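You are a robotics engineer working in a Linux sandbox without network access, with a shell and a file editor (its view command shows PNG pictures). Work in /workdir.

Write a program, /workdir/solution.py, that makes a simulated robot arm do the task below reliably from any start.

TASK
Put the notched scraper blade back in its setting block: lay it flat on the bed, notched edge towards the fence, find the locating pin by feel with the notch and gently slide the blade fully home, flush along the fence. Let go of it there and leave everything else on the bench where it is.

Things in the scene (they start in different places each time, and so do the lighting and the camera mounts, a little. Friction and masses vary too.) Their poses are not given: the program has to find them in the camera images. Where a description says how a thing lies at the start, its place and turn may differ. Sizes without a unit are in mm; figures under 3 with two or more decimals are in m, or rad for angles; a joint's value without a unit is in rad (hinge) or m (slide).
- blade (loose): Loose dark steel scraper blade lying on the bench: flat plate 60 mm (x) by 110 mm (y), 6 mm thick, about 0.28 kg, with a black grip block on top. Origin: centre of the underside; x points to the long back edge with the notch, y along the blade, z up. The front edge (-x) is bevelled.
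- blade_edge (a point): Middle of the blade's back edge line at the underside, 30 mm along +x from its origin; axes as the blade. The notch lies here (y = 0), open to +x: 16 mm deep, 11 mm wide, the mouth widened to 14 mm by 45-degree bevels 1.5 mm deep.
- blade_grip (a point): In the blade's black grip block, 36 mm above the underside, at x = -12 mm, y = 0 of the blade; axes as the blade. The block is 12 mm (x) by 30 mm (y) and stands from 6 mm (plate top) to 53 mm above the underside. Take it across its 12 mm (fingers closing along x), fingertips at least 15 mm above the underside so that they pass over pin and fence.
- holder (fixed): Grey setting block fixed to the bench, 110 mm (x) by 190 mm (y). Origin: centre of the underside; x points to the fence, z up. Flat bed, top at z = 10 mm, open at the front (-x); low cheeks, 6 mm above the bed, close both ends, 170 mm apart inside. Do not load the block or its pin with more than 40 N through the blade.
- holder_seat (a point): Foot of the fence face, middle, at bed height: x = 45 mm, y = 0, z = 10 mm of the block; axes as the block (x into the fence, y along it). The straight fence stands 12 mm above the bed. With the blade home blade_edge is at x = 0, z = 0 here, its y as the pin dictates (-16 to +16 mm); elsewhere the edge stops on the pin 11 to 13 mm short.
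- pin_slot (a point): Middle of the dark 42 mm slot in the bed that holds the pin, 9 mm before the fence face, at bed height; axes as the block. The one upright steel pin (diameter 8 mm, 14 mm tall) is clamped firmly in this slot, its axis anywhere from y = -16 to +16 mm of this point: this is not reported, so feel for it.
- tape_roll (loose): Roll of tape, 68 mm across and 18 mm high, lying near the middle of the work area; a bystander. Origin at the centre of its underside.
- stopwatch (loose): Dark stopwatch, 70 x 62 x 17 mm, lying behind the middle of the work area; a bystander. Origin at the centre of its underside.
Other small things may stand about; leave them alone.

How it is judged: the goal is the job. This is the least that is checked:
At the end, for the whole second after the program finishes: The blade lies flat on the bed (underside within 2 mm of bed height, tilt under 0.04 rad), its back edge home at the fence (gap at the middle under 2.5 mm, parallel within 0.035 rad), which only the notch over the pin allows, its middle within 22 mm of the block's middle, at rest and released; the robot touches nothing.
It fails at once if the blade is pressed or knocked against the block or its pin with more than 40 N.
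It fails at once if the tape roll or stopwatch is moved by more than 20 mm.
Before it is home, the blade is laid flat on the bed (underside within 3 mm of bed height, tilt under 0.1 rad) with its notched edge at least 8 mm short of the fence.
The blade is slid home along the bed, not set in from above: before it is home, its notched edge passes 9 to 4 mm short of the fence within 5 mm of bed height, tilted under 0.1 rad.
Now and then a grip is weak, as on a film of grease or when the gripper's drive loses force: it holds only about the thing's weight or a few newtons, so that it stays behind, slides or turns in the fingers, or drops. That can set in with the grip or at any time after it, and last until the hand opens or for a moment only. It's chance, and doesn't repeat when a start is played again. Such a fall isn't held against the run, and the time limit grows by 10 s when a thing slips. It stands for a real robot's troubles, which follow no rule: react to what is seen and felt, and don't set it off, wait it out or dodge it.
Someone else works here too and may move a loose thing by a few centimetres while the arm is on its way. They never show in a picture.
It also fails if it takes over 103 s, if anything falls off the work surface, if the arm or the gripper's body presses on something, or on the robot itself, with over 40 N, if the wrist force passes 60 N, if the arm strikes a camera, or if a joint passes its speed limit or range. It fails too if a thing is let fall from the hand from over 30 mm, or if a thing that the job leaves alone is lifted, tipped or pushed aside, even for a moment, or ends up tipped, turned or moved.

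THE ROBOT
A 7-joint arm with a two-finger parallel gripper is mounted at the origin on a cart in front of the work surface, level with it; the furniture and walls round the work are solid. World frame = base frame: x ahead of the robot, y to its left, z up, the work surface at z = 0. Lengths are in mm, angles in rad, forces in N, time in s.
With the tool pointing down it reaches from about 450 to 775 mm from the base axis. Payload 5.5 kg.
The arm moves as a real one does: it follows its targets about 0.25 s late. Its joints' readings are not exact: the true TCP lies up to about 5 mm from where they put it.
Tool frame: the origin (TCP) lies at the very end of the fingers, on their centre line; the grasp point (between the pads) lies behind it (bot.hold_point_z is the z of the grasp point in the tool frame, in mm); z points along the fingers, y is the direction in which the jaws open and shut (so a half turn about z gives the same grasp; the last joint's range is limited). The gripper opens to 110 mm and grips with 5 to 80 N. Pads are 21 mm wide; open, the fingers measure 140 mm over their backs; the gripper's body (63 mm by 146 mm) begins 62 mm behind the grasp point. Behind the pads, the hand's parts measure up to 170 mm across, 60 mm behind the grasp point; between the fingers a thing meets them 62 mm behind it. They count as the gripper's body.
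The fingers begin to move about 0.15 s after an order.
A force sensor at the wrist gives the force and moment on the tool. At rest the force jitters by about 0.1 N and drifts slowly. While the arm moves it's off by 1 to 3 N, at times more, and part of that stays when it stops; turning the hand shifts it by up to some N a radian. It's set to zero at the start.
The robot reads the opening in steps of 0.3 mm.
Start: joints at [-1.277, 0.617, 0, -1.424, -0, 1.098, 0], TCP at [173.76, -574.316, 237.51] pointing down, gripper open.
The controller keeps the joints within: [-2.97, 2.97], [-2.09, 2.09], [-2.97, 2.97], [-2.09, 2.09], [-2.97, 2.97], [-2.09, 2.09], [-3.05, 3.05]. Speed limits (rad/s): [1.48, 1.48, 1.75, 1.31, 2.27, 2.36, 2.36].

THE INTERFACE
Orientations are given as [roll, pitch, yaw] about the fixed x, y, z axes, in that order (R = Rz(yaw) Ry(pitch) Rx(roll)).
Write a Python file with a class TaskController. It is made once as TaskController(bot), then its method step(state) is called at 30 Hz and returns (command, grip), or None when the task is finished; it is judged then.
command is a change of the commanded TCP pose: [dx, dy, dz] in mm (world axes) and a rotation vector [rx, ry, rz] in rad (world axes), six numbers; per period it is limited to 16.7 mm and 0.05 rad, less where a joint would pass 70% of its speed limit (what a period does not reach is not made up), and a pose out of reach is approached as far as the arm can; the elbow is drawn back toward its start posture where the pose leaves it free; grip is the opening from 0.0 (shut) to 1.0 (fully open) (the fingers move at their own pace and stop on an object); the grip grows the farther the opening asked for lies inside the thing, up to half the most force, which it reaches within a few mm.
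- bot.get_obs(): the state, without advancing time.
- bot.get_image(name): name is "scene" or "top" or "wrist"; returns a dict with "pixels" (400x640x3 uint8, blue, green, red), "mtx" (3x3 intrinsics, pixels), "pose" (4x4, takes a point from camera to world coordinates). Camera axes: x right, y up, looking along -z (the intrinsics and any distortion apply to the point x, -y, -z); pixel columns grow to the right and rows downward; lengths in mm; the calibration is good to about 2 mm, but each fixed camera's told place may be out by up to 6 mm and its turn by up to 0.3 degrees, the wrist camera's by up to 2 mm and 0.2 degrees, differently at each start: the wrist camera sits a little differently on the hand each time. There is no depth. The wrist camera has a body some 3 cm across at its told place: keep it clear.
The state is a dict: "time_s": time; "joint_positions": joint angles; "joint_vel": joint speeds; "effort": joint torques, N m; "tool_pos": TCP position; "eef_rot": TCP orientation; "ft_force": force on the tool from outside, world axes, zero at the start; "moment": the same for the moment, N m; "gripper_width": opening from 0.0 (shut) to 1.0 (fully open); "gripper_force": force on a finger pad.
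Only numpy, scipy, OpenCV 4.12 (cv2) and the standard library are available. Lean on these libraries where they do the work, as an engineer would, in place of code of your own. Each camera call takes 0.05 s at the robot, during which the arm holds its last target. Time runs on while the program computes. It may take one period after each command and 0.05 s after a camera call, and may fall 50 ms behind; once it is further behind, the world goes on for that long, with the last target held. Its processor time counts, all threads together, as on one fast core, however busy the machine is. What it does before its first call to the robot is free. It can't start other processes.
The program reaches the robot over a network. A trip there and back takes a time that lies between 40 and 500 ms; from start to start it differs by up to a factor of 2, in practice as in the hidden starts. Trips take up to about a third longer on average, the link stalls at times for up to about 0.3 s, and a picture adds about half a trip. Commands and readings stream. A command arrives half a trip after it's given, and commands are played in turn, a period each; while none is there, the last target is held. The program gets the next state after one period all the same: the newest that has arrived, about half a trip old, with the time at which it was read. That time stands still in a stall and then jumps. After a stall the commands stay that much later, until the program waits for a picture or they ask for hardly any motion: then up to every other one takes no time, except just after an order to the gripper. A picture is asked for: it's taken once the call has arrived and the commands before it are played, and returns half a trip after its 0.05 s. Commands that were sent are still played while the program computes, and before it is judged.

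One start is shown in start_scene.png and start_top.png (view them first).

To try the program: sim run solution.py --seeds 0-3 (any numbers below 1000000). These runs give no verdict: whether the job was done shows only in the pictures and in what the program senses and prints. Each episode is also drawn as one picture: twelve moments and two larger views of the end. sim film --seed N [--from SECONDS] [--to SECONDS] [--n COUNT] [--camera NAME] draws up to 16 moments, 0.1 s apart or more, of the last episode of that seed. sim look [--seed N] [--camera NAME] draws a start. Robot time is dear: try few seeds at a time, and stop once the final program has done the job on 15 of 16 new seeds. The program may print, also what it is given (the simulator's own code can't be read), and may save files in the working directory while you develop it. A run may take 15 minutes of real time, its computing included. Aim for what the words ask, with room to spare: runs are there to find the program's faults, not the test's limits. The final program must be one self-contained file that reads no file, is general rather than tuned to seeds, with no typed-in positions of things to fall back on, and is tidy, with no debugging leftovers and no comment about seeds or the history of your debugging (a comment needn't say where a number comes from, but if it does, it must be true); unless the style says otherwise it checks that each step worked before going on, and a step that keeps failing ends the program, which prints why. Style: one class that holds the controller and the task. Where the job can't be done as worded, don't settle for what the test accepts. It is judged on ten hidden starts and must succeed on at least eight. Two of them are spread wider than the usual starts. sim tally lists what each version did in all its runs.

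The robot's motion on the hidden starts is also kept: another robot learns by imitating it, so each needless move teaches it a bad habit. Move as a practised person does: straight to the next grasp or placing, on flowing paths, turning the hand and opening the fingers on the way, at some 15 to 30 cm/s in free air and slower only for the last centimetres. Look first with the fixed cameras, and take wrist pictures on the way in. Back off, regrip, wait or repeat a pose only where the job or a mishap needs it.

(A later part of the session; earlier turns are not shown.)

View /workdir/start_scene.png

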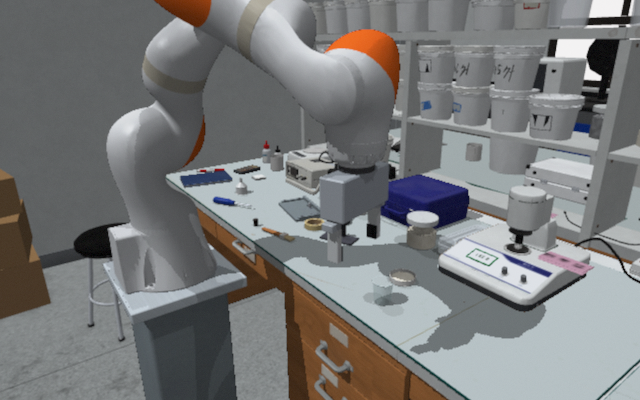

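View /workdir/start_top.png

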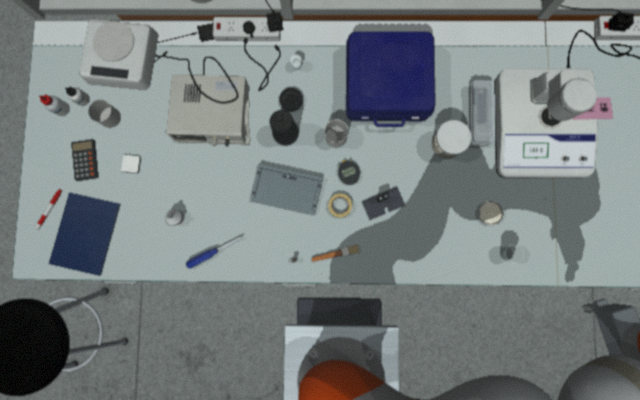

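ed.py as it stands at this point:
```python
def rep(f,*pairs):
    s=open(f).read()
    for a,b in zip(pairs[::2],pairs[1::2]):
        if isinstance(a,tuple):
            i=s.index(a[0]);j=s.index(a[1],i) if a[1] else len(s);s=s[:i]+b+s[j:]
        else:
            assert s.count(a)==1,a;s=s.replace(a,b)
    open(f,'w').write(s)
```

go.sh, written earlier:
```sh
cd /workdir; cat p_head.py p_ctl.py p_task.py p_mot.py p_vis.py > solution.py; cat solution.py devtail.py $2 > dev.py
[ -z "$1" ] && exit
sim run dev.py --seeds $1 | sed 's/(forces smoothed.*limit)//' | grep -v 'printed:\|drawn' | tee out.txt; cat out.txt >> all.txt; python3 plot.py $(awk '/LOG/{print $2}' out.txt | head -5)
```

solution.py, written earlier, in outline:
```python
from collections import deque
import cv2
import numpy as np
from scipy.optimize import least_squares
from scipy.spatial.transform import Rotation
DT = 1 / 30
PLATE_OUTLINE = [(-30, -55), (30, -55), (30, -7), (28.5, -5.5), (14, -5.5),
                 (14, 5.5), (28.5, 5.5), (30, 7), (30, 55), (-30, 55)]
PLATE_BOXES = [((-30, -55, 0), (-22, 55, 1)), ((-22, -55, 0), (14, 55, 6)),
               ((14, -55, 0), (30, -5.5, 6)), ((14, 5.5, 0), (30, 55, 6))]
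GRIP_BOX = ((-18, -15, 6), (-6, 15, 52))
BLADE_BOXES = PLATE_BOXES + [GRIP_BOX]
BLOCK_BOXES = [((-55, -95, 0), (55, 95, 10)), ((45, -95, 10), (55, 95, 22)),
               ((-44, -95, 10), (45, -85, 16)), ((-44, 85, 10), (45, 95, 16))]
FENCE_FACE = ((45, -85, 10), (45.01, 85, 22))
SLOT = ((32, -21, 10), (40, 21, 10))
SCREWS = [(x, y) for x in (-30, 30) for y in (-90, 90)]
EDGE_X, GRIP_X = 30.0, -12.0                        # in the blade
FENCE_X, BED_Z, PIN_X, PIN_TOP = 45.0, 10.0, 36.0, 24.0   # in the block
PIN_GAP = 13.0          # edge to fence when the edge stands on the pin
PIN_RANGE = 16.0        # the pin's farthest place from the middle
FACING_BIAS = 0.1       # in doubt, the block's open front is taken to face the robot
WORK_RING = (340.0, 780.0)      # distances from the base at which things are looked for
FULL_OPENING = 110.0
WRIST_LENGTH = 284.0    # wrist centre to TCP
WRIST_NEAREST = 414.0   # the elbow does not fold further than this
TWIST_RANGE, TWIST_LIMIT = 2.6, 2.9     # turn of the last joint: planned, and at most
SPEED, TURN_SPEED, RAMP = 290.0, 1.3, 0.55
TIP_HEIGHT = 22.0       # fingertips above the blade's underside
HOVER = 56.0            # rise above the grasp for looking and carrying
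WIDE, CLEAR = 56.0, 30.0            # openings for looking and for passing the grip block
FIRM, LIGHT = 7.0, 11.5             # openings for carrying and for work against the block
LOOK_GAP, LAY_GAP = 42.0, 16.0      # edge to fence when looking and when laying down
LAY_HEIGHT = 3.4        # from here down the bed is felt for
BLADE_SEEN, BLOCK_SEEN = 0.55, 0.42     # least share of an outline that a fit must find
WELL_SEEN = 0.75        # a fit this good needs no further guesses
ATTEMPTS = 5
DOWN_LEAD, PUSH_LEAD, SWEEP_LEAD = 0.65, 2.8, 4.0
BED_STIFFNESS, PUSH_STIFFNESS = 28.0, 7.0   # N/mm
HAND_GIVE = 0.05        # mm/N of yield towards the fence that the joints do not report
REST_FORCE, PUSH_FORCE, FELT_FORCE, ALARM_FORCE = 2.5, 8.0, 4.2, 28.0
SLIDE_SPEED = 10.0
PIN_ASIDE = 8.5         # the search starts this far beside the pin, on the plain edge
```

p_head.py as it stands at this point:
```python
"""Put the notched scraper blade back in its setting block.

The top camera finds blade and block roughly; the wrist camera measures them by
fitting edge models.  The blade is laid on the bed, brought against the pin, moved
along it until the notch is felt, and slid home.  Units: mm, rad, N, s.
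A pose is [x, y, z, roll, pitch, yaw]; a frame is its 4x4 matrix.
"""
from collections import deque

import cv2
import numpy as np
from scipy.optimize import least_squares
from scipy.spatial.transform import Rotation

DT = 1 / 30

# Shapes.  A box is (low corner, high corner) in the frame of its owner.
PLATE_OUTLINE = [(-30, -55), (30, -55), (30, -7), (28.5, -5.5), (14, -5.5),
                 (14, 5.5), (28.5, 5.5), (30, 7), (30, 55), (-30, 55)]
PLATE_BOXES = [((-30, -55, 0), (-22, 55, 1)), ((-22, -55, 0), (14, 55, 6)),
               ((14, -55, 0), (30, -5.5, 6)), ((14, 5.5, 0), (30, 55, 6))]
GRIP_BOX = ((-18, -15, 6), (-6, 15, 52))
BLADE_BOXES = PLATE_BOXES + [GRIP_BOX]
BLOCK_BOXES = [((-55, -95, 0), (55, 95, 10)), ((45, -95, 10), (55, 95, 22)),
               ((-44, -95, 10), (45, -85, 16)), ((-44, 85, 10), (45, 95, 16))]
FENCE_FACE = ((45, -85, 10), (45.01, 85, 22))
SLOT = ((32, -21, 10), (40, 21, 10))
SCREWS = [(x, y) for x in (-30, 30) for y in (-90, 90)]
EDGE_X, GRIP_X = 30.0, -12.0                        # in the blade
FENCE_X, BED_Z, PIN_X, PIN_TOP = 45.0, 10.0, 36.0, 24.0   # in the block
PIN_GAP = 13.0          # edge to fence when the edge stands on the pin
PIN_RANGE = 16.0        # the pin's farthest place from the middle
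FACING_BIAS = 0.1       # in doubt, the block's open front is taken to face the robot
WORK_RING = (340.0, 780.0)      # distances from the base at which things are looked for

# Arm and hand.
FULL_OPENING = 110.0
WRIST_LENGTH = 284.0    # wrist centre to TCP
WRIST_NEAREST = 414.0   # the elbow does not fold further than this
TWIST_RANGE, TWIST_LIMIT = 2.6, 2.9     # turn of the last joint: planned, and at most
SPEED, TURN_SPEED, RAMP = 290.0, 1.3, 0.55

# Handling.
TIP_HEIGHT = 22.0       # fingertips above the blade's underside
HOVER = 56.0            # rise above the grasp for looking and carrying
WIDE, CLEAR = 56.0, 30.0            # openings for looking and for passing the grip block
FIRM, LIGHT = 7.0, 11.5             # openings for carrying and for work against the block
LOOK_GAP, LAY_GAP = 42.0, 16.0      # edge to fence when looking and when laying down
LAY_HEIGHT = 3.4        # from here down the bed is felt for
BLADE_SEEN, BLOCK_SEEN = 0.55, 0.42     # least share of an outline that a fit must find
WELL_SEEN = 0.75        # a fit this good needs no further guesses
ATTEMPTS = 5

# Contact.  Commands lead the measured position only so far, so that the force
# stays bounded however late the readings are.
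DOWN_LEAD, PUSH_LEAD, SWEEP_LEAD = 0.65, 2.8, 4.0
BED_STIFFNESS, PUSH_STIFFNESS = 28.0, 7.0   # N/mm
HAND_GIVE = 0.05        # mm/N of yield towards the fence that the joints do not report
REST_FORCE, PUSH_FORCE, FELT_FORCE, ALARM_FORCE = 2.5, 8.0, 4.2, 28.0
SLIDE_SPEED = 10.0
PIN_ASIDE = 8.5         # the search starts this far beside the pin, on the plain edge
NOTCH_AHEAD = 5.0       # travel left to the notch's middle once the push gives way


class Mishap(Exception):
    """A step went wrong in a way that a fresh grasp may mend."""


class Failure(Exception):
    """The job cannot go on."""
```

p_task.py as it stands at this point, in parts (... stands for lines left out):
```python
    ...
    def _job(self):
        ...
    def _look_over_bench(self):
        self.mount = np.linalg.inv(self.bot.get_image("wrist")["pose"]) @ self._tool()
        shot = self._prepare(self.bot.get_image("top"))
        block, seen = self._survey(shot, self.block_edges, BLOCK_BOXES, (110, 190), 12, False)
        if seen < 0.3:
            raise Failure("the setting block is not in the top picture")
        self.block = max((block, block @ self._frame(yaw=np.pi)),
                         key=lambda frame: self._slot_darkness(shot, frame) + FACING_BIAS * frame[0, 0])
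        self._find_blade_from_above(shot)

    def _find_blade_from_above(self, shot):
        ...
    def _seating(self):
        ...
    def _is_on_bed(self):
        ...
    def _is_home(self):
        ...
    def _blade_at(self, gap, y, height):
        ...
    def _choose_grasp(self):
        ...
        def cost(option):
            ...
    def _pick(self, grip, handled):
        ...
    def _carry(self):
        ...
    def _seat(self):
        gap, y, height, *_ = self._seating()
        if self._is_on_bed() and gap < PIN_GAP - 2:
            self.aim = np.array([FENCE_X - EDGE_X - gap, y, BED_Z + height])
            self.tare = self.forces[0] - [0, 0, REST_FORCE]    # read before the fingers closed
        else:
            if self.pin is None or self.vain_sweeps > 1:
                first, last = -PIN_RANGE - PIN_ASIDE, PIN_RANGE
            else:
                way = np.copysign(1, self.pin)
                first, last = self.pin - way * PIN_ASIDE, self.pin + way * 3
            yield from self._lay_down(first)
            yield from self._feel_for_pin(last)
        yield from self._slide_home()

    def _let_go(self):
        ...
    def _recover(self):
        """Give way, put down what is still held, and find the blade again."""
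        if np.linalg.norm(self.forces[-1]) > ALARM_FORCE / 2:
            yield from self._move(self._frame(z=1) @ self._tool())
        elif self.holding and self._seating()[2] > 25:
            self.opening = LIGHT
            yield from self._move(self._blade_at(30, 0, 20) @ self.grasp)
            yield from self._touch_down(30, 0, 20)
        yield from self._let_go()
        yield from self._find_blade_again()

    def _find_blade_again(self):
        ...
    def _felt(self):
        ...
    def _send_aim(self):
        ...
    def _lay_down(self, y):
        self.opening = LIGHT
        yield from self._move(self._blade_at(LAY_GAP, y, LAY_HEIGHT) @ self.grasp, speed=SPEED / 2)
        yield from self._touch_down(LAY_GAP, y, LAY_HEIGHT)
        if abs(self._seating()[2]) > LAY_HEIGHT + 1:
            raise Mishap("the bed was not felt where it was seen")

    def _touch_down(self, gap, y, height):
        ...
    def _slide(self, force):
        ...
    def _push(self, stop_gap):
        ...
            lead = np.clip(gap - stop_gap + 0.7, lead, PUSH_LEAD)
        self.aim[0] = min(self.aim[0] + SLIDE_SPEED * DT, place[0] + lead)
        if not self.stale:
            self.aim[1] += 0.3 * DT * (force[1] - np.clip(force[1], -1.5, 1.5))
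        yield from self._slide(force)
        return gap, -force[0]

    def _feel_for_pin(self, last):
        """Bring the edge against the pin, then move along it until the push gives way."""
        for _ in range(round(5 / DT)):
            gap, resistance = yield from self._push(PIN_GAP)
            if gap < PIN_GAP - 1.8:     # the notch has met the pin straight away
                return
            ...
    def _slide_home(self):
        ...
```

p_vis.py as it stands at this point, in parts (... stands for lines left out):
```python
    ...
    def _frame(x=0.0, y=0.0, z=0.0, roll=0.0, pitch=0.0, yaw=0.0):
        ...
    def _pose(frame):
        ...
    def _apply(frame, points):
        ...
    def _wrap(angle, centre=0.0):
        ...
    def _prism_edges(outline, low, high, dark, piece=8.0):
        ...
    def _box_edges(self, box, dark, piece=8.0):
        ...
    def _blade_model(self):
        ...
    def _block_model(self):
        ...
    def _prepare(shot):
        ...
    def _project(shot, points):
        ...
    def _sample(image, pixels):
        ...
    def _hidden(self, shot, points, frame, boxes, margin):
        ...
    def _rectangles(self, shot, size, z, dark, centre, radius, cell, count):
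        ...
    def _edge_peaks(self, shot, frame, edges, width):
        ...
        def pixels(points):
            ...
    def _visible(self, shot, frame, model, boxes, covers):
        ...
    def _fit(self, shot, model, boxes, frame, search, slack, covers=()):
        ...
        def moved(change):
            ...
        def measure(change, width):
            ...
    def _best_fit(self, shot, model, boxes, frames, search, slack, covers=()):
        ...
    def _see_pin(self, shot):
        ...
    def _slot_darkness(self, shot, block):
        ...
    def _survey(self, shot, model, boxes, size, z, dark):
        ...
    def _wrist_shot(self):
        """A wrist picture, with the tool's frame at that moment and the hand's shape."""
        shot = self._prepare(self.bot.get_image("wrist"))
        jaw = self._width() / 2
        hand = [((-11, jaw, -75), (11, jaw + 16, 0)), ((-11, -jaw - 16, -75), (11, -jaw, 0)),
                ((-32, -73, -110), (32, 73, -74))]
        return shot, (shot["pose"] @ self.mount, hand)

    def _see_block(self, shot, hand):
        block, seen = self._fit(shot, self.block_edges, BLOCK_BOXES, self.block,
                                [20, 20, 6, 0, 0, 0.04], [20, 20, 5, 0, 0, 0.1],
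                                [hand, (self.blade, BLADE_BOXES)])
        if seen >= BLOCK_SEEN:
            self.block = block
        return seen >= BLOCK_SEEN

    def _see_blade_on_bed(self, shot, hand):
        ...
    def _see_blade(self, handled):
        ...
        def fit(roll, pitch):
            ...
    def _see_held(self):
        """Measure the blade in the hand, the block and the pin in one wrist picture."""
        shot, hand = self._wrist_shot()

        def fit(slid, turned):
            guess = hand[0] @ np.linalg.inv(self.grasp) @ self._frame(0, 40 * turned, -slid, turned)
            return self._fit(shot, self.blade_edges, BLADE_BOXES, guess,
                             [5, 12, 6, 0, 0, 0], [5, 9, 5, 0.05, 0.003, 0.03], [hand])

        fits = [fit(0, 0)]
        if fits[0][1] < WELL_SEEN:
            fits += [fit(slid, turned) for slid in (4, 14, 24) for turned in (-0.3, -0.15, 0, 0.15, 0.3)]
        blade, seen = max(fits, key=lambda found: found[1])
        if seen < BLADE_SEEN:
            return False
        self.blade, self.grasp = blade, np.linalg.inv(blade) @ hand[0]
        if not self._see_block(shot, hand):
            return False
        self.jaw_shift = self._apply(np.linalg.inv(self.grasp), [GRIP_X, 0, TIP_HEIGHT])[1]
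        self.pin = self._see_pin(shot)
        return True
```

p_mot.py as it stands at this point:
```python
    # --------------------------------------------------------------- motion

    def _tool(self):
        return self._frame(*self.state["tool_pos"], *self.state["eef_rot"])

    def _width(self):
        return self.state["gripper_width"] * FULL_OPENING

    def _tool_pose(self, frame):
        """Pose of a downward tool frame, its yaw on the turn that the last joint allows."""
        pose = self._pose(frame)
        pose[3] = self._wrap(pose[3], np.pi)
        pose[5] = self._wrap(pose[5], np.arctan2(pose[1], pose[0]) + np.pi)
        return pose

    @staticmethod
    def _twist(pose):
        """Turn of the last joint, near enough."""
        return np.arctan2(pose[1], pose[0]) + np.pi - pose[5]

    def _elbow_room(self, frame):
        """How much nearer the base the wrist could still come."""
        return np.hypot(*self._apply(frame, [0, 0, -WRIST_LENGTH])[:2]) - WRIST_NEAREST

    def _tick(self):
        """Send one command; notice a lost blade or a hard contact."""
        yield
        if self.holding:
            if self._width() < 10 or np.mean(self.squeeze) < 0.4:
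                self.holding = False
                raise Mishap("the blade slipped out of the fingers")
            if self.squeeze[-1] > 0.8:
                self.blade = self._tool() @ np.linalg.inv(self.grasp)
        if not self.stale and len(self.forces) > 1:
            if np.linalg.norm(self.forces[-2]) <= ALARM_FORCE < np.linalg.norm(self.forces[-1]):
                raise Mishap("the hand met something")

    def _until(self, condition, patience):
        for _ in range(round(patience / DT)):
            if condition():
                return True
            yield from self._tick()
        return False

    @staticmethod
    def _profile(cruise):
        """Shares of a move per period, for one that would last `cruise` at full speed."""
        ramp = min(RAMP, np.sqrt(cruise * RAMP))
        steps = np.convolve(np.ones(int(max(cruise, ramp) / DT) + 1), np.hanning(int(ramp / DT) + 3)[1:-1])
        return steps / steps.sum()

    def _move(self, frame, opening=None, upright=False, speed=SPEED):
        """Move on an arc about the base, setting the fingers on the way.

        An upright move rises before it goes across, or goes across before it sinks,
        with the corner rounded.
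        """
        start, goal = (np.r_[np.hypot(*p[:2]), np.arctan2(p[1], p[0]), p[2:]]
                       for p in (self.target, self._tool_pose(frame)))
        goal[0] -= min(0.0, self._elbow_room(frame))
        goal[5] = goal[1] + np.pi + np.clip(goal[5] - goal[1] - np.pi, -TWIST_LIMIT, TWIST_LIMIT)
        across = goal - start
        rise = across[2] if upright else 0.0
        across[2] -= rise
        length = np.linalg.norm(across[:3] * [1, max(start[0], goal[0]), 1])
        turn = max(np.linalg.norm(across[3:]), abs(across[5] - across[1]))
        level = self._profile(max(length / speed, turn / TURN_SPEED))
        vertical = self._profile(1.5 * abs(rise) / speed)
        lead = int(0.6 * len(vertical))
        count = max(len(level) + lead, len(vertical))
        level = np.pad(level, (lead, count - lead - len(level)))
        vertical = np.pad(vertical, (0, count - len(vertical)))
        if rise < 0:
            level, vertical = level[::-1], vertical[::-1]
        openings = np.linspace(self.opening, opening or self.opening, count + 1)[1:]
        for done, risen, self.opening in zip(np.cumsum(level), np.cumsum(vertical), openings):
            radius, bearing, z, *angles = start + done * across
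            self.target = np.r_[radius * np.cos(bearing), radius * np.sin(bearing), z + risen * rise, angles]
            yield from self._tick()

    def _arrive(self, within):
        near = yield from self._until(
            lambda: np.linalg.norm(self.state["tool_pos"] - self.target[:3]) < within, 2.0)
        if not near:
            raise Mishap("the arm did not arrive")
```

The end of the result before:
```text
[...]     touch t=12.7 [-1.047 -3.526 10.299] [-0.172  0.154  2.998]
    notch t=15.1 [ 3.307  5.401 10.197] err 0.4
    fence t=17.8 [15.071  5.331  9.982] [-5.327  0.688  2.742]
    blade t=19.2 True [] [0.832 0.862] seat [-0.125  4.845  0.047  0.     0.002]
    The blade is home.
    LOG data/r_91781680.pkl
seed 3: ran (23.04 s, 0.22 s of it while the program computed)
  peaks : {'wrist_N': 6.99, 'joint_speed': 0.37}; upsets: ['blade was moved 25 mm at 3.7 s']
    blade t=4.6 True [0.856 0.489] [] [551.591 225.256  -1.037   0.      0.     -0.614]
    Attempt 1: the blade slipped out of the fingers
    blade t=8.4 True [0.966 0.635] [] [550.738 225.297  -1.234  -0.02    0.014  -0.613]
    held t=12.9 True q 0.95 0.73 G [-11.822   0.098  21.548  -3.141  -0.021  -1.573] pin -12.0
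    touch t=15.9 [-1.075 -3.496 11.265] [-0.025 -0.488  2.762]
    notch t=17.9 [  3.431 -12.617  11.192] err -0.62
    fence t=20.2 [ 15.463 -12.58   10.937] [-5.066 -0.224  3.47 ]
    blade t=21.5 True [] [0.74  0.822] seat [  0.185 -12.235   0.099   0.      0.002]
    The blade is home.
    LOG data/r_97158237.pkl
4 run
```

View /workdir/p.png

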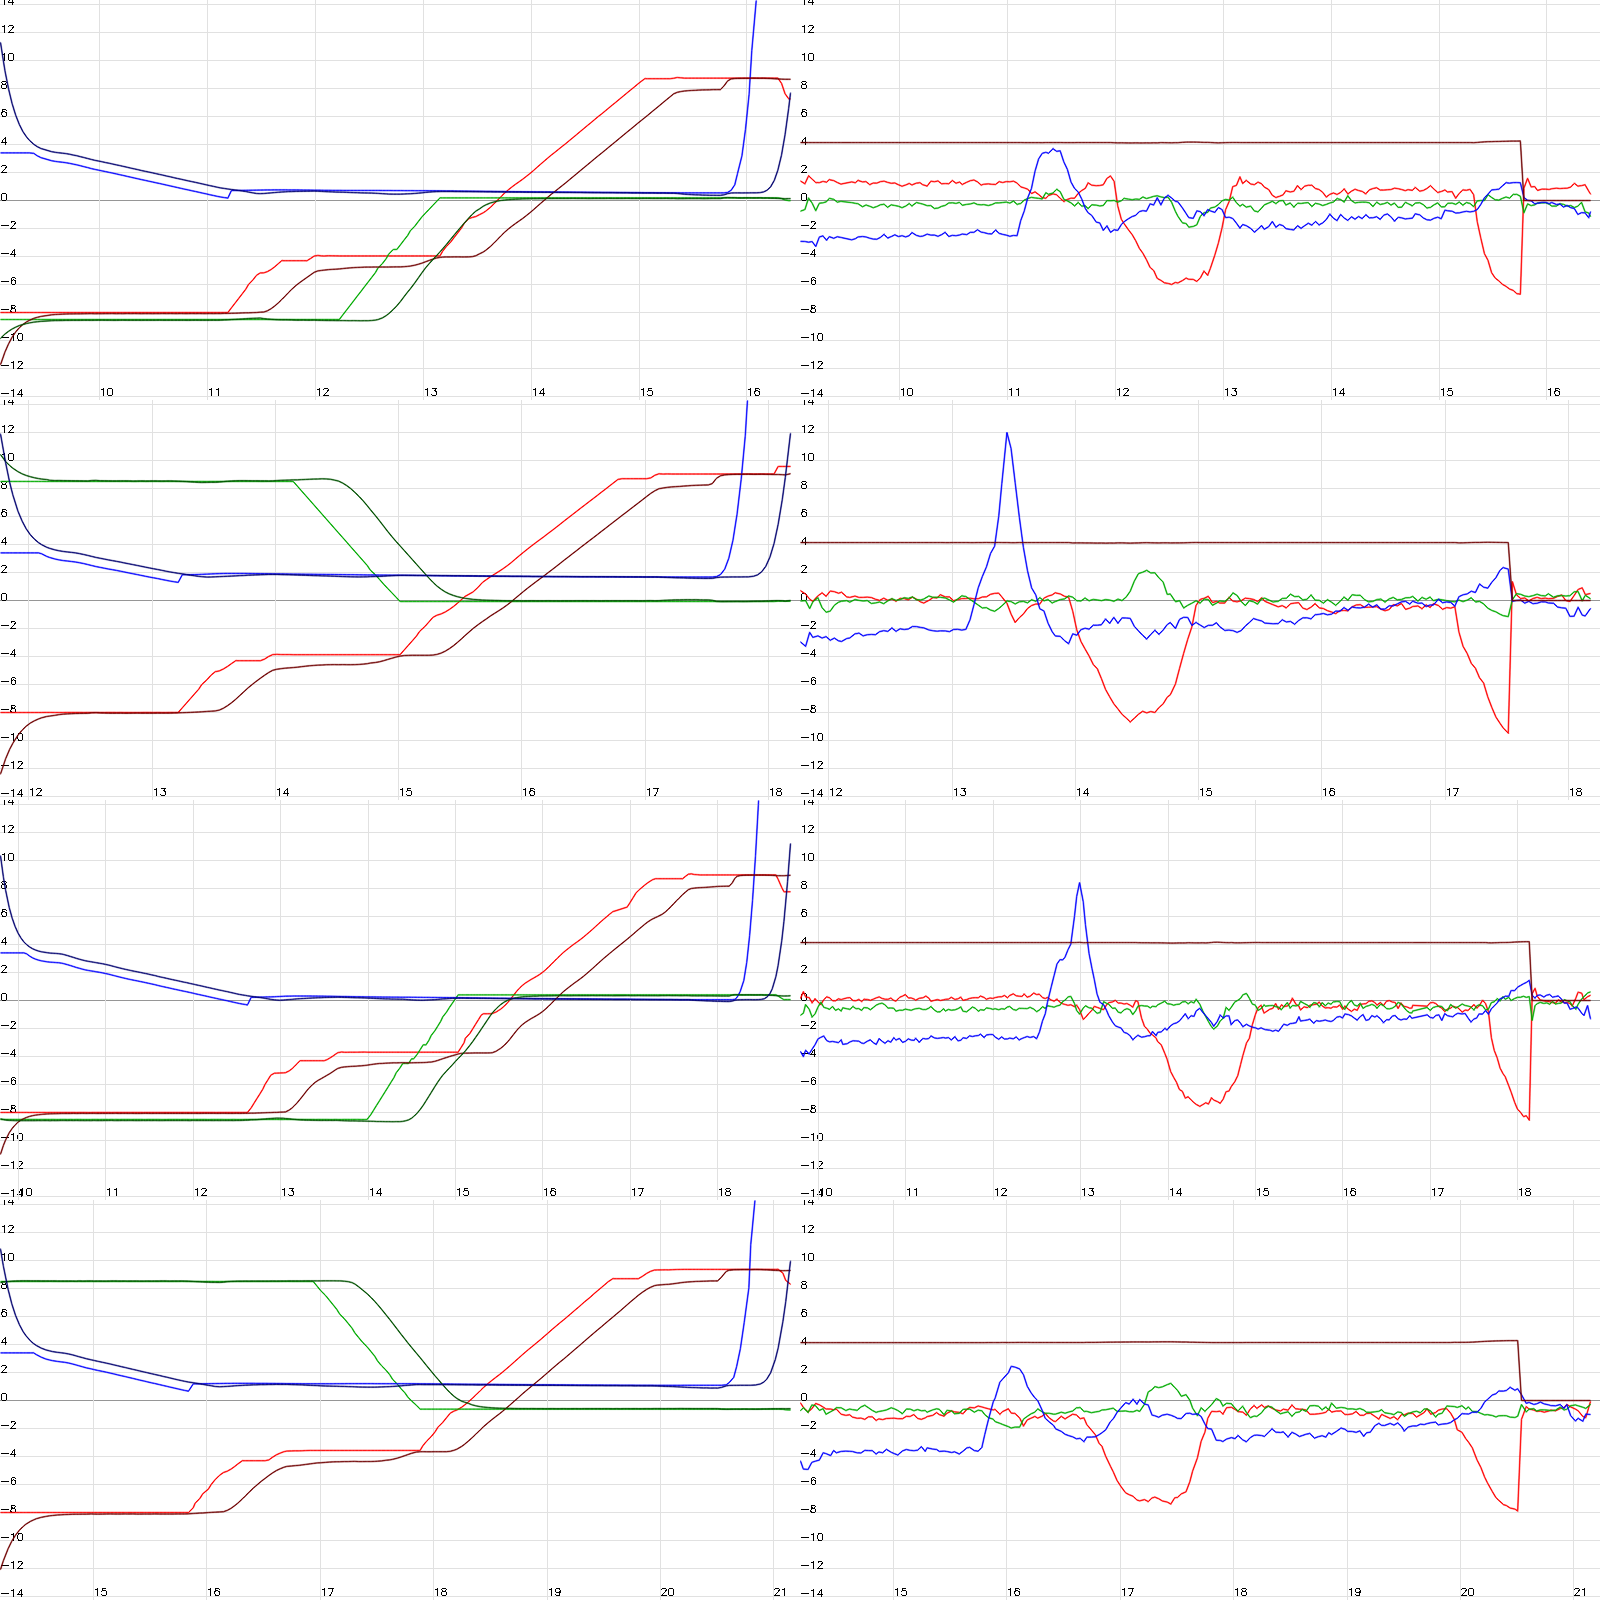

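```bash
cd /workdir; python3 -c "
import pickle,numpy as np,cv2
np.set_printoptions(precision=2,suppress=True,linewidth=200)
log,_=pickle.load(open(f'data/r_97158237.pkl','rb'))
for l in log:
    s=l['st']
    if 6.3<s['time_s']<7.6:print(s['time_s'],l['ph'][1:3],s['tool_pos'],round(l['op'],1),round(s['gripper_width']*110,1),round(s['gripper_force'],1),s['ft_force'])
_,ims=pickle.load(open('data/p2_492.pkl','rb'))
from solution import *
c=TaskController(None);R=[]
for s in (ims[0],ims[4],pickle.load(open('data/p2_510.pkl','rb'))[1][8]):
    p=c._project(s,np.array([690,160,60.])).astype(int);im=cv2.resize(s['pixels'],None,fx=5,fy=5,interpolation=cv2.INTER_CUBIC)
    for z in (0,50,100,150):cv2.circle(im,tuple((c._project(s,np.array([685,168,z*1.]))*5+2).astype(int)),4,(0,0,255),-1)
    R.append(im[p[1]*5-300:p[1]*5+300,p[0]*5-250:p[0]*5+400])
cv2.imwrite('m.png',np.hstack(R))
"
```

View /workdir/m.png

```text
6.3083 ['_pick', '_until'] [541.75 232.16  20.68] 7.0 30.1 0.0 [-0.74 -0.32 -0.21]
6.3417 ['_pick', '_until'] [541.75 232.17  20.67] 7.0 30.1 0.0 [-0.63 -0.46 -0.18]
6.375 ['_pick', '_until'] [541.76 232.17  20.7 ] 7.0 25.1 0.0 [-0.71 -0.3  -0.23]
6.4 ['_pick', '_until'] [541.76 232.16  20.73] 7.0 18.6 0.0 [-0.52 -0.3  -0.13]
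6.4333 ['_pick', '_until'] [541.79 232.16  20.77] 7.0 12.8 0.6 [ 1.11 -0.72 -0.16]
6.475 ['_carry', '_move'] [541.78 232.19  20.85] 7.0 11.8 40.0 [-0.55 -0.69 -0.13]
6.5083 ['_carry', '_move'] [541.78 232.18  20.85] 7.0 11.8 40.0 [-0.2  -0.2  -0.97]
6.5417 ['_carry', '_move'] [541.77 232.17  20.86] 7.0 11.8 40.0 [-0.37 -0.2  -1.5 ]
6.5667 ['_carry', '_move'] [541.76 232.17  20.86] 7.0 11.8 40.0 [-0.36 -0.13 -1.52]
6.6 ['_carry', '_move'] [541.75 232.16  20.86] 7.0 11.8 40.0 [-0.44 -0.2  -1.63]
6.6417 ['_carry', '_move'] [541.73 232.15  20.86] 7.0 11.8 31.9 [-0.92 -0.19 -0.69]
6.675 ['_carry', '_move'] [541.73 232.16  20.88] 7.0 11.8 21.5 [-0.63 -0.26 -1.36]
6.7083 ['_carry', '_move'] [541.73 232.15  20.89] 7.0 11.8 19.5 [-0.46 -0.26 -1.73]
6.7417 ['_carry', '_move'] [541.73 232.15  20.91] 7.0 11.8 19.1 [-0.37 -0.24 -1.62]
6.7667 ['_carry', '_move'] [541.73 232.15  20.96] 7.0 11.8 19.0 [-0.24 -0.12 -1.68]
6.8083 ['_carry', '_move'] [541.7  232.12  21.13] 7.0 11.8 18.9 [-0.44 -0.3  -1.84]
6.8417 ['_carry', '_move'] [541.69 232.12  21.43] 7.0 11.8 18.9 [-0.73 -0.35 -2.62]
6.875 ['_carry', '_move'] [541.69 232.11  21.94] 7.0 11.8 18.9 [-0.77 -0.5  -2.71]
6.9 ['_carry', '_move'] [541.68 232.11  22.52] 7.0 11.8 18.9 [-0.43 -0.45 -3.14]
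6.9333 ['_carry', '_move'] [541.67 232.1   23.58] 7.0 11.8 18.9 [-0.38 -0.58 -3.08]
6.9667 ['_carry', '_move'] [541.66 232.09  25.04] 7.0 11.8 18.9 [-0.47  0.11 -3.24]
7.0083 ['_carry', '_move'] [541.66 232.08  27.45] 7.0 11.8 18.9 [ 0.07 -0.75 -3.2 ]
7.0417 ['_carry', '_move'] [541.67 232.08  29.83] 7.0 11.8 18.9 [-0.49 -1.51 -3.24]
7.075 ['_carry', '_move'] [541.69 232.09  32.61] 7.0 11.8 18.9 [-0.51 -1.06 -2.49]
7.1083 ['_carry', '_move'] [541.72 232.1   35.72] 7.0 11.8 18.9 [ 0.3  -0.24 -2.99]
7.1333 ['_carry', '_move'] [541.75 232.1   38.24] 7.0 11.8 18.9 [ 0.71 -0.44 -4.42]
7.175 ['_carry', '_move'] [541.8  232.11  42.71] 7.0 11.8 18.9 [-1.6  -0.56 -2.9 ]
7.2083 ['_carry', '_move'] [541.82 232.13  46.43] 7.0 11.5 18.9 [-0.75  0.31 -2.37]
7.2417 ['_carry', '_move'] [541.85 232.13  50.21] 7.0 10.7 2.6 [-0.27 -0.19 -1.61]
7.275 ['_recover', '_let_go'] [541.92 232.08  53.97] 30.0 8.9 0.0 [-0.91 -0.25 -0.76]
7.3 ['_recover', '_let_go'] [541.98 231.99  56.72] 30.0 8.1 0.0 [-0.77 -0.34 -0.61]
7.3167 ['_recover', '_let_go'] [542.02 231.87  58.48] 30.0 7.9 0.0 [-1.32 -0.29 -0.01]
7.3167 ['_recover', '_let_go'] [542.02 231.87  58.48] 30.0 7.9 0.0 [-1.32 -0.29 -0.01]
7.4083 ['_recover', '_let_go'] [542.33 230.11  66.81] 30.0 7.1 0.0 [-0.9   0.76 -0.39]
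7.4333 ['_recover', '_let_go'] [542.48 229.11  68.59] 30.0 7.1 0.0 [-0.65  0.83 -0.36]
7.4667 ['_recover', '_let_go'] [542.74 227.29  70.62] 30.0 7.1 0.0 [-0.51  0.9   0.77]
7.5083 ['_recover', '_let_go'] [543.1  224.62  72.62] 30.0 7.1 0.0 [ 0.33 -0.65 -0.28]
7.5333 ['_recover', '_let_go'] [543.34 223.03  73.58] 30.0 7.1 0.0 [ 0.83 -1.48  0.02]
7.5667 ['_recover', '_let_go'] [543.6  221.16  74.6 ] 30.0 7.1 0.0 [-0.24 -1.42 -0.3 ]
```

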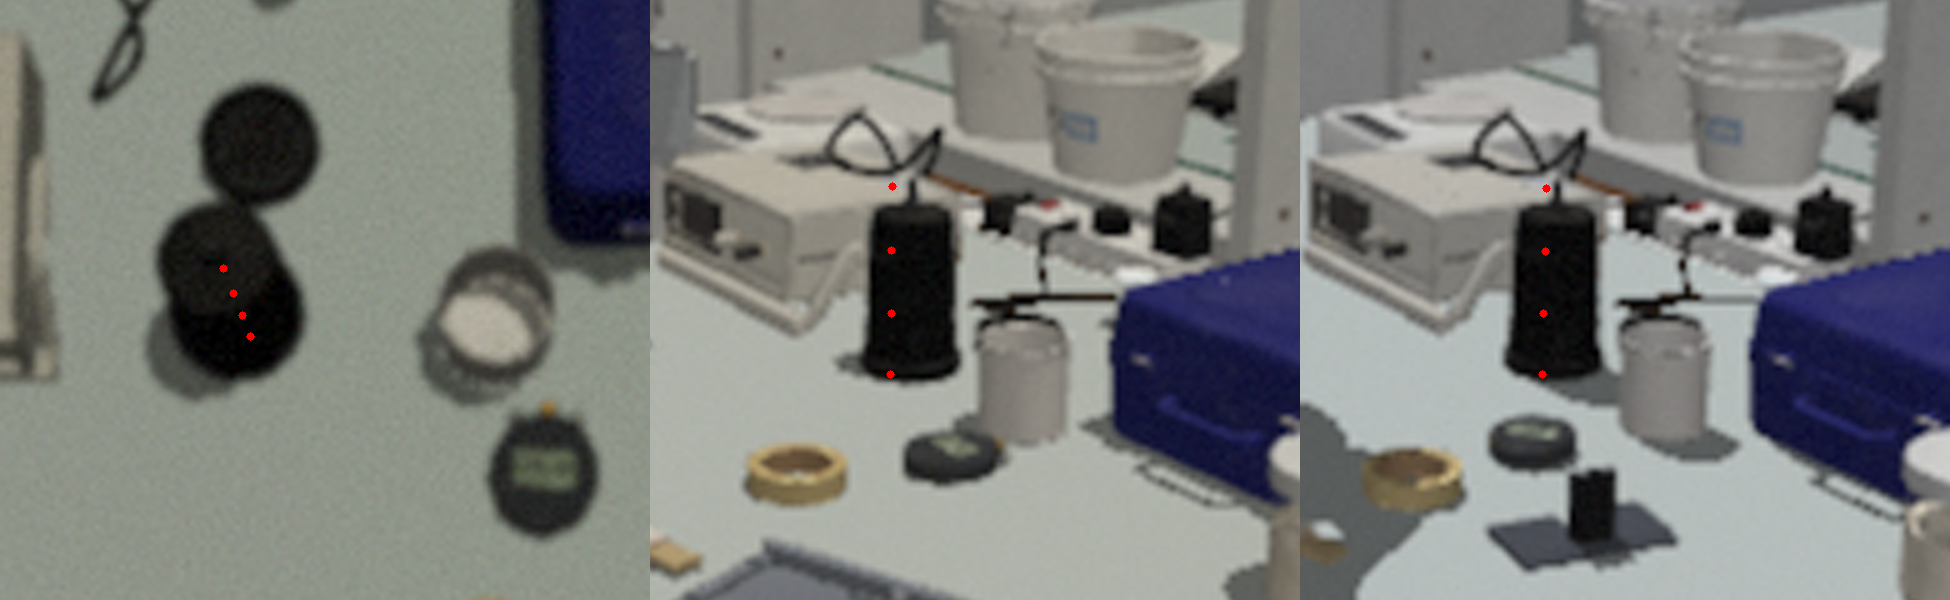

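```bash
cd /workdir; python3 - <<'E'
from ed import rep
rep('p_head.py','TIP_HEIGHT = 22.0','TIP_HEIGHT = 28.0','HOVER = 56.0','HOVER = 52.0')
rep('p_task.py','        elif self.holding and','        if self.holding and')
rep('p_vis.py','(4, 14, 24)','(3, 12, 21)')
E
cat > f0.py <<'E'
_B2=TaskController
class TaskController(_B2):
    n=0
    def _see_pin(s,shot): return None if MODE=='blind' else super()._see_pin(shot)
    def step(s,st):
        r=super().step(st)
        if r is None: return r
        ph=s.log[-1]['ph'];g=r[1]
        trig={'drop':'_carry' in ph and abs(s.target[1])<25,'hover':'_lay_down' in ph,'part':'_carry' in ph and abs(s.target[1])<60,'sweep':'_feel_for_pin' in ph and '_push' not in ph,'blind':False}[MODE]
        if s.n>=0 and (trig or s.n>0):
            s.n+=1
            if '_let_go' in ph or (MODE=='part' and s.n>9): s.n=-1
            else: g={'sweep':11.84,'part':11.91}.get(MODE,12.3)/110
        return r[0],g
E
i=0; for ms in drop:127 hover:84 part:99 sweep:43 blind:23; do (cat f0.py; echo "MODE='${ms%:*}'") > f.py; echo "== $ms"; bash go.sh ${ms#*:} f.py; done
```

```text
== drop:127
seed 127: ran (27.69 s, 2.08 s of it while the program computed)
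  peaks : {'wrist_N': 8.52, 'joint_speed': 0.34}
    blade t=3.1 True [0.954 0.637] [] [ 556.284 -271.371   -3.381   -0.       0.      -3.118]
    Attempt 1: the blade slipped out of the fingers
    blade t=8.6 True [0.818 0.818] [] [573.305 -53.113   6.741  -0.002   0.317  -1.814]
    blade t=11.0 True [0.815 0.815] [] [573.959 -51.234   5.534  -0.018   0.285  -1.821]
    held t=16.2 True q 0.94 0.78 G [-11.13   -0.21   26.897  -3.141  -0.02   -1.57 ] pin -14.0
    touch t=19.0 [-1.052 -5.525 11.251] [-0.046 -0.66   2.747]
    notch t=21.5 [  4.039 -15.085  11.298] err -1.08
    fence t=24.6 [ 16.094 -15.1    11.049] [-4.633 -0.16   4.683]
    blade t=26.0 True [] [0.87  0.817] seat [  0.248 -14.091   0.027   0.      0.001]
    The blade is home.
    LOG data/r_101293091.pkl
1 run
== hover:84
seed 84: ran (21.77 s, 0.25 s of it while the program computed)
  peaks : {'wrist_N': 44.92, 'joint_speed': 0.31}
    blade t=3.2 True [0.875 0.627] [] [ 551.666 -219.211   -1.889   -0.       0.      -1.803]
    held t=7.5 True q 0.92 0.84 G [-11.519  -0.344  27.988  -3.142   0.007  -1.573] pin 10.5
    Attempt 1: the blade slipped out of the fingers
    Attempt 2: the hand met something
    blade t=9.4 True [] [0.854 0.855] [541.431 165.431   7.063  -0.      0.      0.279]
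    held t=11.9 True q 0.93 0.85 G [-11.523   0.483  26.756  -3.142  -0.006  -1.573] pin 10.75
    touch t=14.8 [-1.058  2.231 11.156] [-0.267 -0.322  2.567]
    notch t=16.8 [ 3.324 10.69  11.152] err -0.06
    fence t=19.0 [15.279 10.668 10.91 ] [-5.113 -0.02   3.418]
    blade t=20.2 True [] [0.87  0.813] seat [ 0.316 10.806  0.016  0.     0.001]
    The blade is home.
    LOG data/r_90760512.pkl
1 run
== part:99
seed 99: ran (19.62 s, 0.39 s of it while the program computed)
  peaks : {'wrist_N': 14.91, 'joint_speed': 0.31}; upsets: ['blade was moved 22 mm at 3.7 s']
    blade t=4.5 True [0.908 0.682] [] [525.329 181.336  -2.703   0.     -0.      2.46 ]
    held t=9.0 True q 0.92 0.75 G [-10.877   0.418  42.54   -3.141   0.026   1.573] pin 3.25
    touch t=12.0 [-1.058 -5.191 10.697] [-0.565  0.549  3.94 ]
    notch t=13.8 [ 3.173  3.023 10.943] err -0.23
    fence t=16.4 [14.985  3.109 10.675] [-5.25   0.238  4.46 ]
    blade t=17.9 True [] [0.774 0.855] seat [0.09  3.023 0.045 0.    0.001]
    The blade is home.
    LOG data/r_92699770.pkl
1 run
== sweep:43
seed 43: ran (19.4 s, 0.28 s of it while the program computed)
  peaks : {'wrist_N': 9.83, 'joint_speed': 0.48}
    blade t=3.6 True [0.914 0.616] [] [ 605.222 -191.064   -2.549    0.      -0.       2.597]
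    held t=8.8 True q 0.93 0.78 G [-11.975  -0.99   27.049   3.141  -0.008   1.574] pin -1.75
    touch t=11.8 [-1.087  6.769 11.085] [-0.515  0.377  3.353]
    notch t=13.8 [ 3.267 -1.146 11.075] err 0.6
    fence t=16.3 [15.352 -1.147 10.737] [-5.644  0.281  3.991]
    blade t=17.6 True [] [0.793 0.856] seat [-0.005 -1.633  0.023  0.     0.   ]
    The blade is home.
    LOG data/r_85360055.pkl
1 run
== blind:23
seed 23: ran (26.77 s, 0.36 s of it while the program computed)
  peaks : {'wrist_N': 35.5, 'joint_speed': 0.48}; upsets: ['blade was moved 27 mm at 2.5 s']
    blade t=3.3 True [0.866 0.575] [] [ 559.019 -150.503   -0.628    0.      -0.       1.903]
    held t=8.6 True q 0.87 0.51 G [-11.482   0.07   26.608   3.141  -0.008   1.576] pin None
    Attempt 1: the hand met something
    blade t=11.5 True [0.776 0.571] [0.805 0.608] [438.885 203.486  14.377  -0.043   0.004  -0.274]
    held t=14.8 True q 0.92 0.82 G [-11.682  -0.575  28.672   3.141  -0.015   1.572] pin None
    touch t=18.0 [ -1.037 -24.564  11.29 ] [ 0.009 -0.777  4.161]
    notch t=21.6 [ 3.437 -1.024 11.449] err None
    fence t=24.0 [15.173 -1.123 11.112] [-5.09   0.264  3.127]
    blade t=25.2 True [] [0.843 0.718] seat [ 0.048 -1.273  0.122  0.     0.002]
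    The blade is home.
    LOG data/r_97513916.pkl
1 run
```

```bash
cd /workdir; cat > tb.py <<'E'
from solution import *
import pickle,sys,glob,time
np.set_printoptions(precision=3,suppress=True,linewidth=200)
c=TaskController(None)
def draw(s,L):
    im=cv2.resize(np.clip((s['pixels']/255.)**.7*380,0,255).astype('u1'),None,fx=2,fy=2,interpolation=cv2.INTER_CUBIC)
    for M,B,F in L:
      for p in c._project(s,c._apply(F,c._visible(s,F,M,B,[])[:,:3])): cv2.circle(im,tuple(np.int32(((p+.5)*2-.5)*16)),20,(0,0,255),-1,cv2.LINE_AA,4)
    return im[:,250:950]
if __name__=='__main__':
  log,ims=pickle.load(open('data/r_97513916.pkl','rb'));R=[]
  for i in (1,3,5):
    s=c._prepare(ims[i]);B=log[s['k']]['block'];print(c._pose(B));R.append(draw(s,[(c.block_edges,BLOCK_BOXES,B)]))
  cv2.imwrite('m.png',np.hstack(R))
E
python3 tb.py
```

View /workdir/m.png

```text
[449.025 215.487   0.      0.      0.     -0.29 ]
[448.501 228.392  -3.372   0.      0.     -0.277]
[449.547 238.671  -0.966   0.      0.     -0.276]
```

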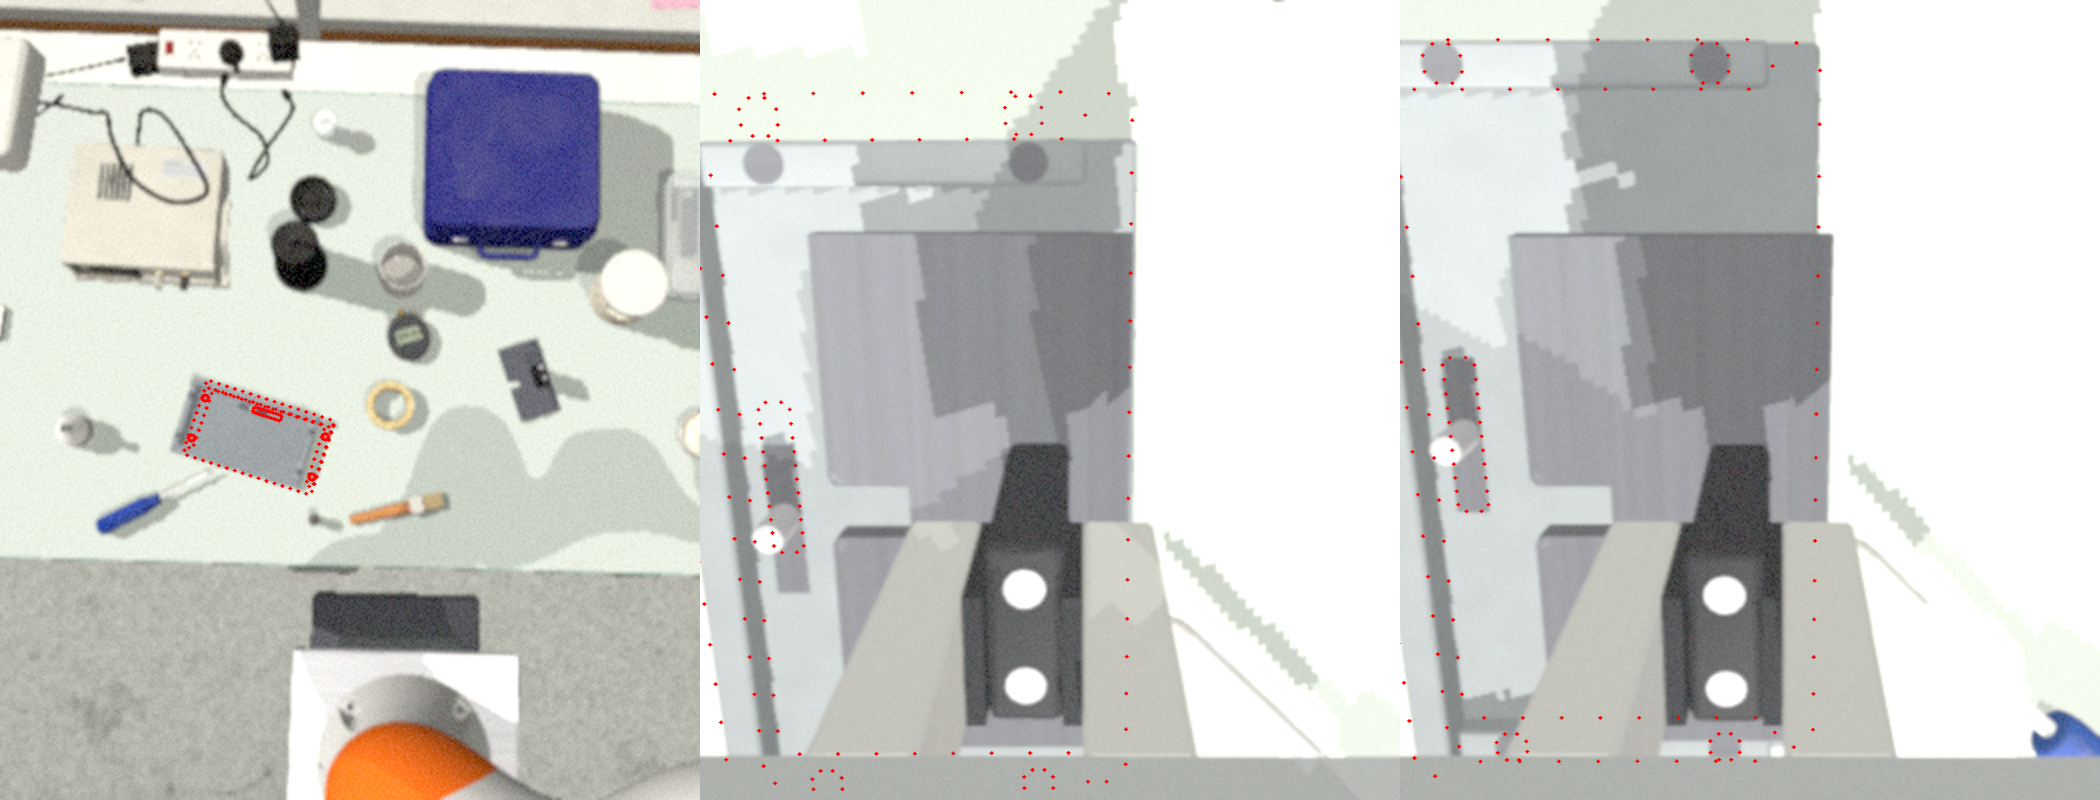

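```bash
cd /workdir; python3 - <<'E'
from ed import rep
rep('p_head.py','= 42.0, 16.0','= 39.0, 16.0','0.55, 0.42 ','0.55, 0.55 ')
rep('p_vis.py',('    def _see_block','        if seen >= BLOCK_SEEN'),'''    def _refit_block(self, shot, fit, slack_z, covers=()):
        """A fit may lock on a cheek's or the fence's width off: try those places too."""
        for _ in range(3):
            near = max((self._fit(shot, self.block_edges, BLOCK_BOXES, fit[0] @ self._frame(x, y),
                                  [5, 5, slack_z, 0, 0, 0], [20, 20, slack_z, 0, 0, 0.1], covers)
                        for x, y in ((0, 0), (-10, 0), (10, 0), (0, -10), (0, 10), (0, -20), (0, 20))),
                       key=lambda found: found[1])
            if near[1] < fit[1] + 0.01:
                break
            fit = near
        return fit

    def _see_block(self, shot, hand):
        covers = [hand, (self.blade, BLADE_BOXES)]

        def fit(x, y):
            return self._fit(shot, self.block_edges, BLOCK_BOXES, self.block @ self._frame(x, y),
                             [16, 16, 5, 0, 0, 0.04], [20, 20, 5, 0, 0, 0.1], covers)

        fits = [fit(0, 0)]
        if fits[0][1] < WELL_SEEN - 0.1:
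            fits += [fit(x, y) for x in (-14, 14) for y in (-14, 14)]
        block, seen = self._refit_block(shot, max(fits, key=lambda found: found[1]), 5, covers)
''')
rep('p_task.py','''        if seen < 0.3:
            raise Failure("the setting block is not in the top picture")
''','''        if seen < 0.3:
            raise Failure("the setting block is not in the top picture")
        block, _ = self._refit_block(shot, (block, seen), 0)
''',
('        if np.linalg.norm(self.forces[-1]) > ALARM','        if self.holding and'),'''        if not self.holding:
            self.opening = WIDE
        level = self.state["tool_pos"][2] + 1
        while self.target[2] < level - 0.1:
            self.target = self.target + [0, 0, min(level - self.target[2], SPEED * DT), 0, 0, 0]
            yield
''',
'''        self.opening = LIGHT
        yield from self._move(self._blade_at(LAY_GAP, y, LAY_HEIGHT) @ self.grasp, speed=SPEED / 2)''',
'''        """Lay the blade on the bed, easing the grip so that it would slip before it overloads the block."""
        yield from self._move(self._blade_at(LAY_GAP, y, LAY_HEIGHT) @ self.grasp, LIGHT, speed=SPEED / 2)''')
rep('p_mot.py','np.linspace(self.opening, opening or self.opening, count + 1)[1:]','np.interp(np.arange(count) + 1, [0, 0.65 * count], [self.opening, opening or self.opening])')
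E
bash go.sh; cat > ts.py <<'E'
from tb import *
rng=np.random.default_rng(0);R=[]
for f in sorted(glob.glob('data/r_*')):
    log,ims=pickle.load(open(f,'rb'))
    if ims[0]['name']!='wrist':continue
    c.state=log[0]['st'];c.mount=np.linalg.inv(ims[0]['pose'])@c._tool()
    for s in ims[2:]:
        k=s['k']
        if '_carry' not in log[k-1]['ph']:continue
        class B: get_image=lambda n:s
        c.bot=B;c.state=s['st'];c.block=log[k]['block'];c.grasp=log[k-1]['grasp'];c._see_held();ref=c.block;sh,hand=c._wrist_shot();E=[];t=time.process_time()
        if c.pin is not None:
            p=c._project(s,c._apply(ref,[36,c.pin,24]));im=cv2.resize(cv2.getRectSubPix(s['pixels'],(50,70),tuple(p)),None,fx=4,fy=4);cv2.circle(im,(100,140),3,(0,0,255),-1);R.append(im)
        for _ in range(25):
            c.block=ref@c._frame(*rng.uniform(-1,1,6)*[22,26,5,0,0,.04]);ok=c._see_block(sh,hand)
            E.append(np.abs(c.block-ref)[:3,3].max() if ok else -1)
        E=np.array(E);print(f,'rejected',(E<0).sum(),'wrong',(E>1).sum(),'max',E.max().round(2),round((time.process_time()-t)/25,2))
R+=[R[0]*0]*(-len(R)%9);cv2.imwrite('m.png',np.vstack([np.hstack(R[i:i+9]) for i in range(0,len(R),9)]))
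E
OMP_NUM_THREADS=1 python3 ts.py
```

View /workdir/m.png

```text
data/r_101293091.pkl rejected 0 wrong 0 max 0.06 0.12
data/r_85360055.pkl rejected 0 wrong 0 max 0.05 0.13
data/r_86468160.pkl rejected 0 wrong 0 max 0.04 0.12
data/r_90760512.pkl rejected 0 wrong 0 max 0.05 0.14
data/r_90760512.pkl rejected 0 wrong 0 max 0.03 0.14
data/r_91781680.pkl rejected 0 wrong 0 max 0.03 0.12
data/r_92699770.pkl rejected 0 wrong 0 max 0.03 0.13
data/r_95732344.pkl rejected 0 wrong 0 max 0.04 0.15
data/r_97158237.pkl rejected 0 wrong 0 max 0.05 0.13
data/r_97513916.pkl rejected 0 wrong 0 max 0.15 0.13
data/r_97513916.pkl rejected 0 wrong 0 max 0.08 0.13
```

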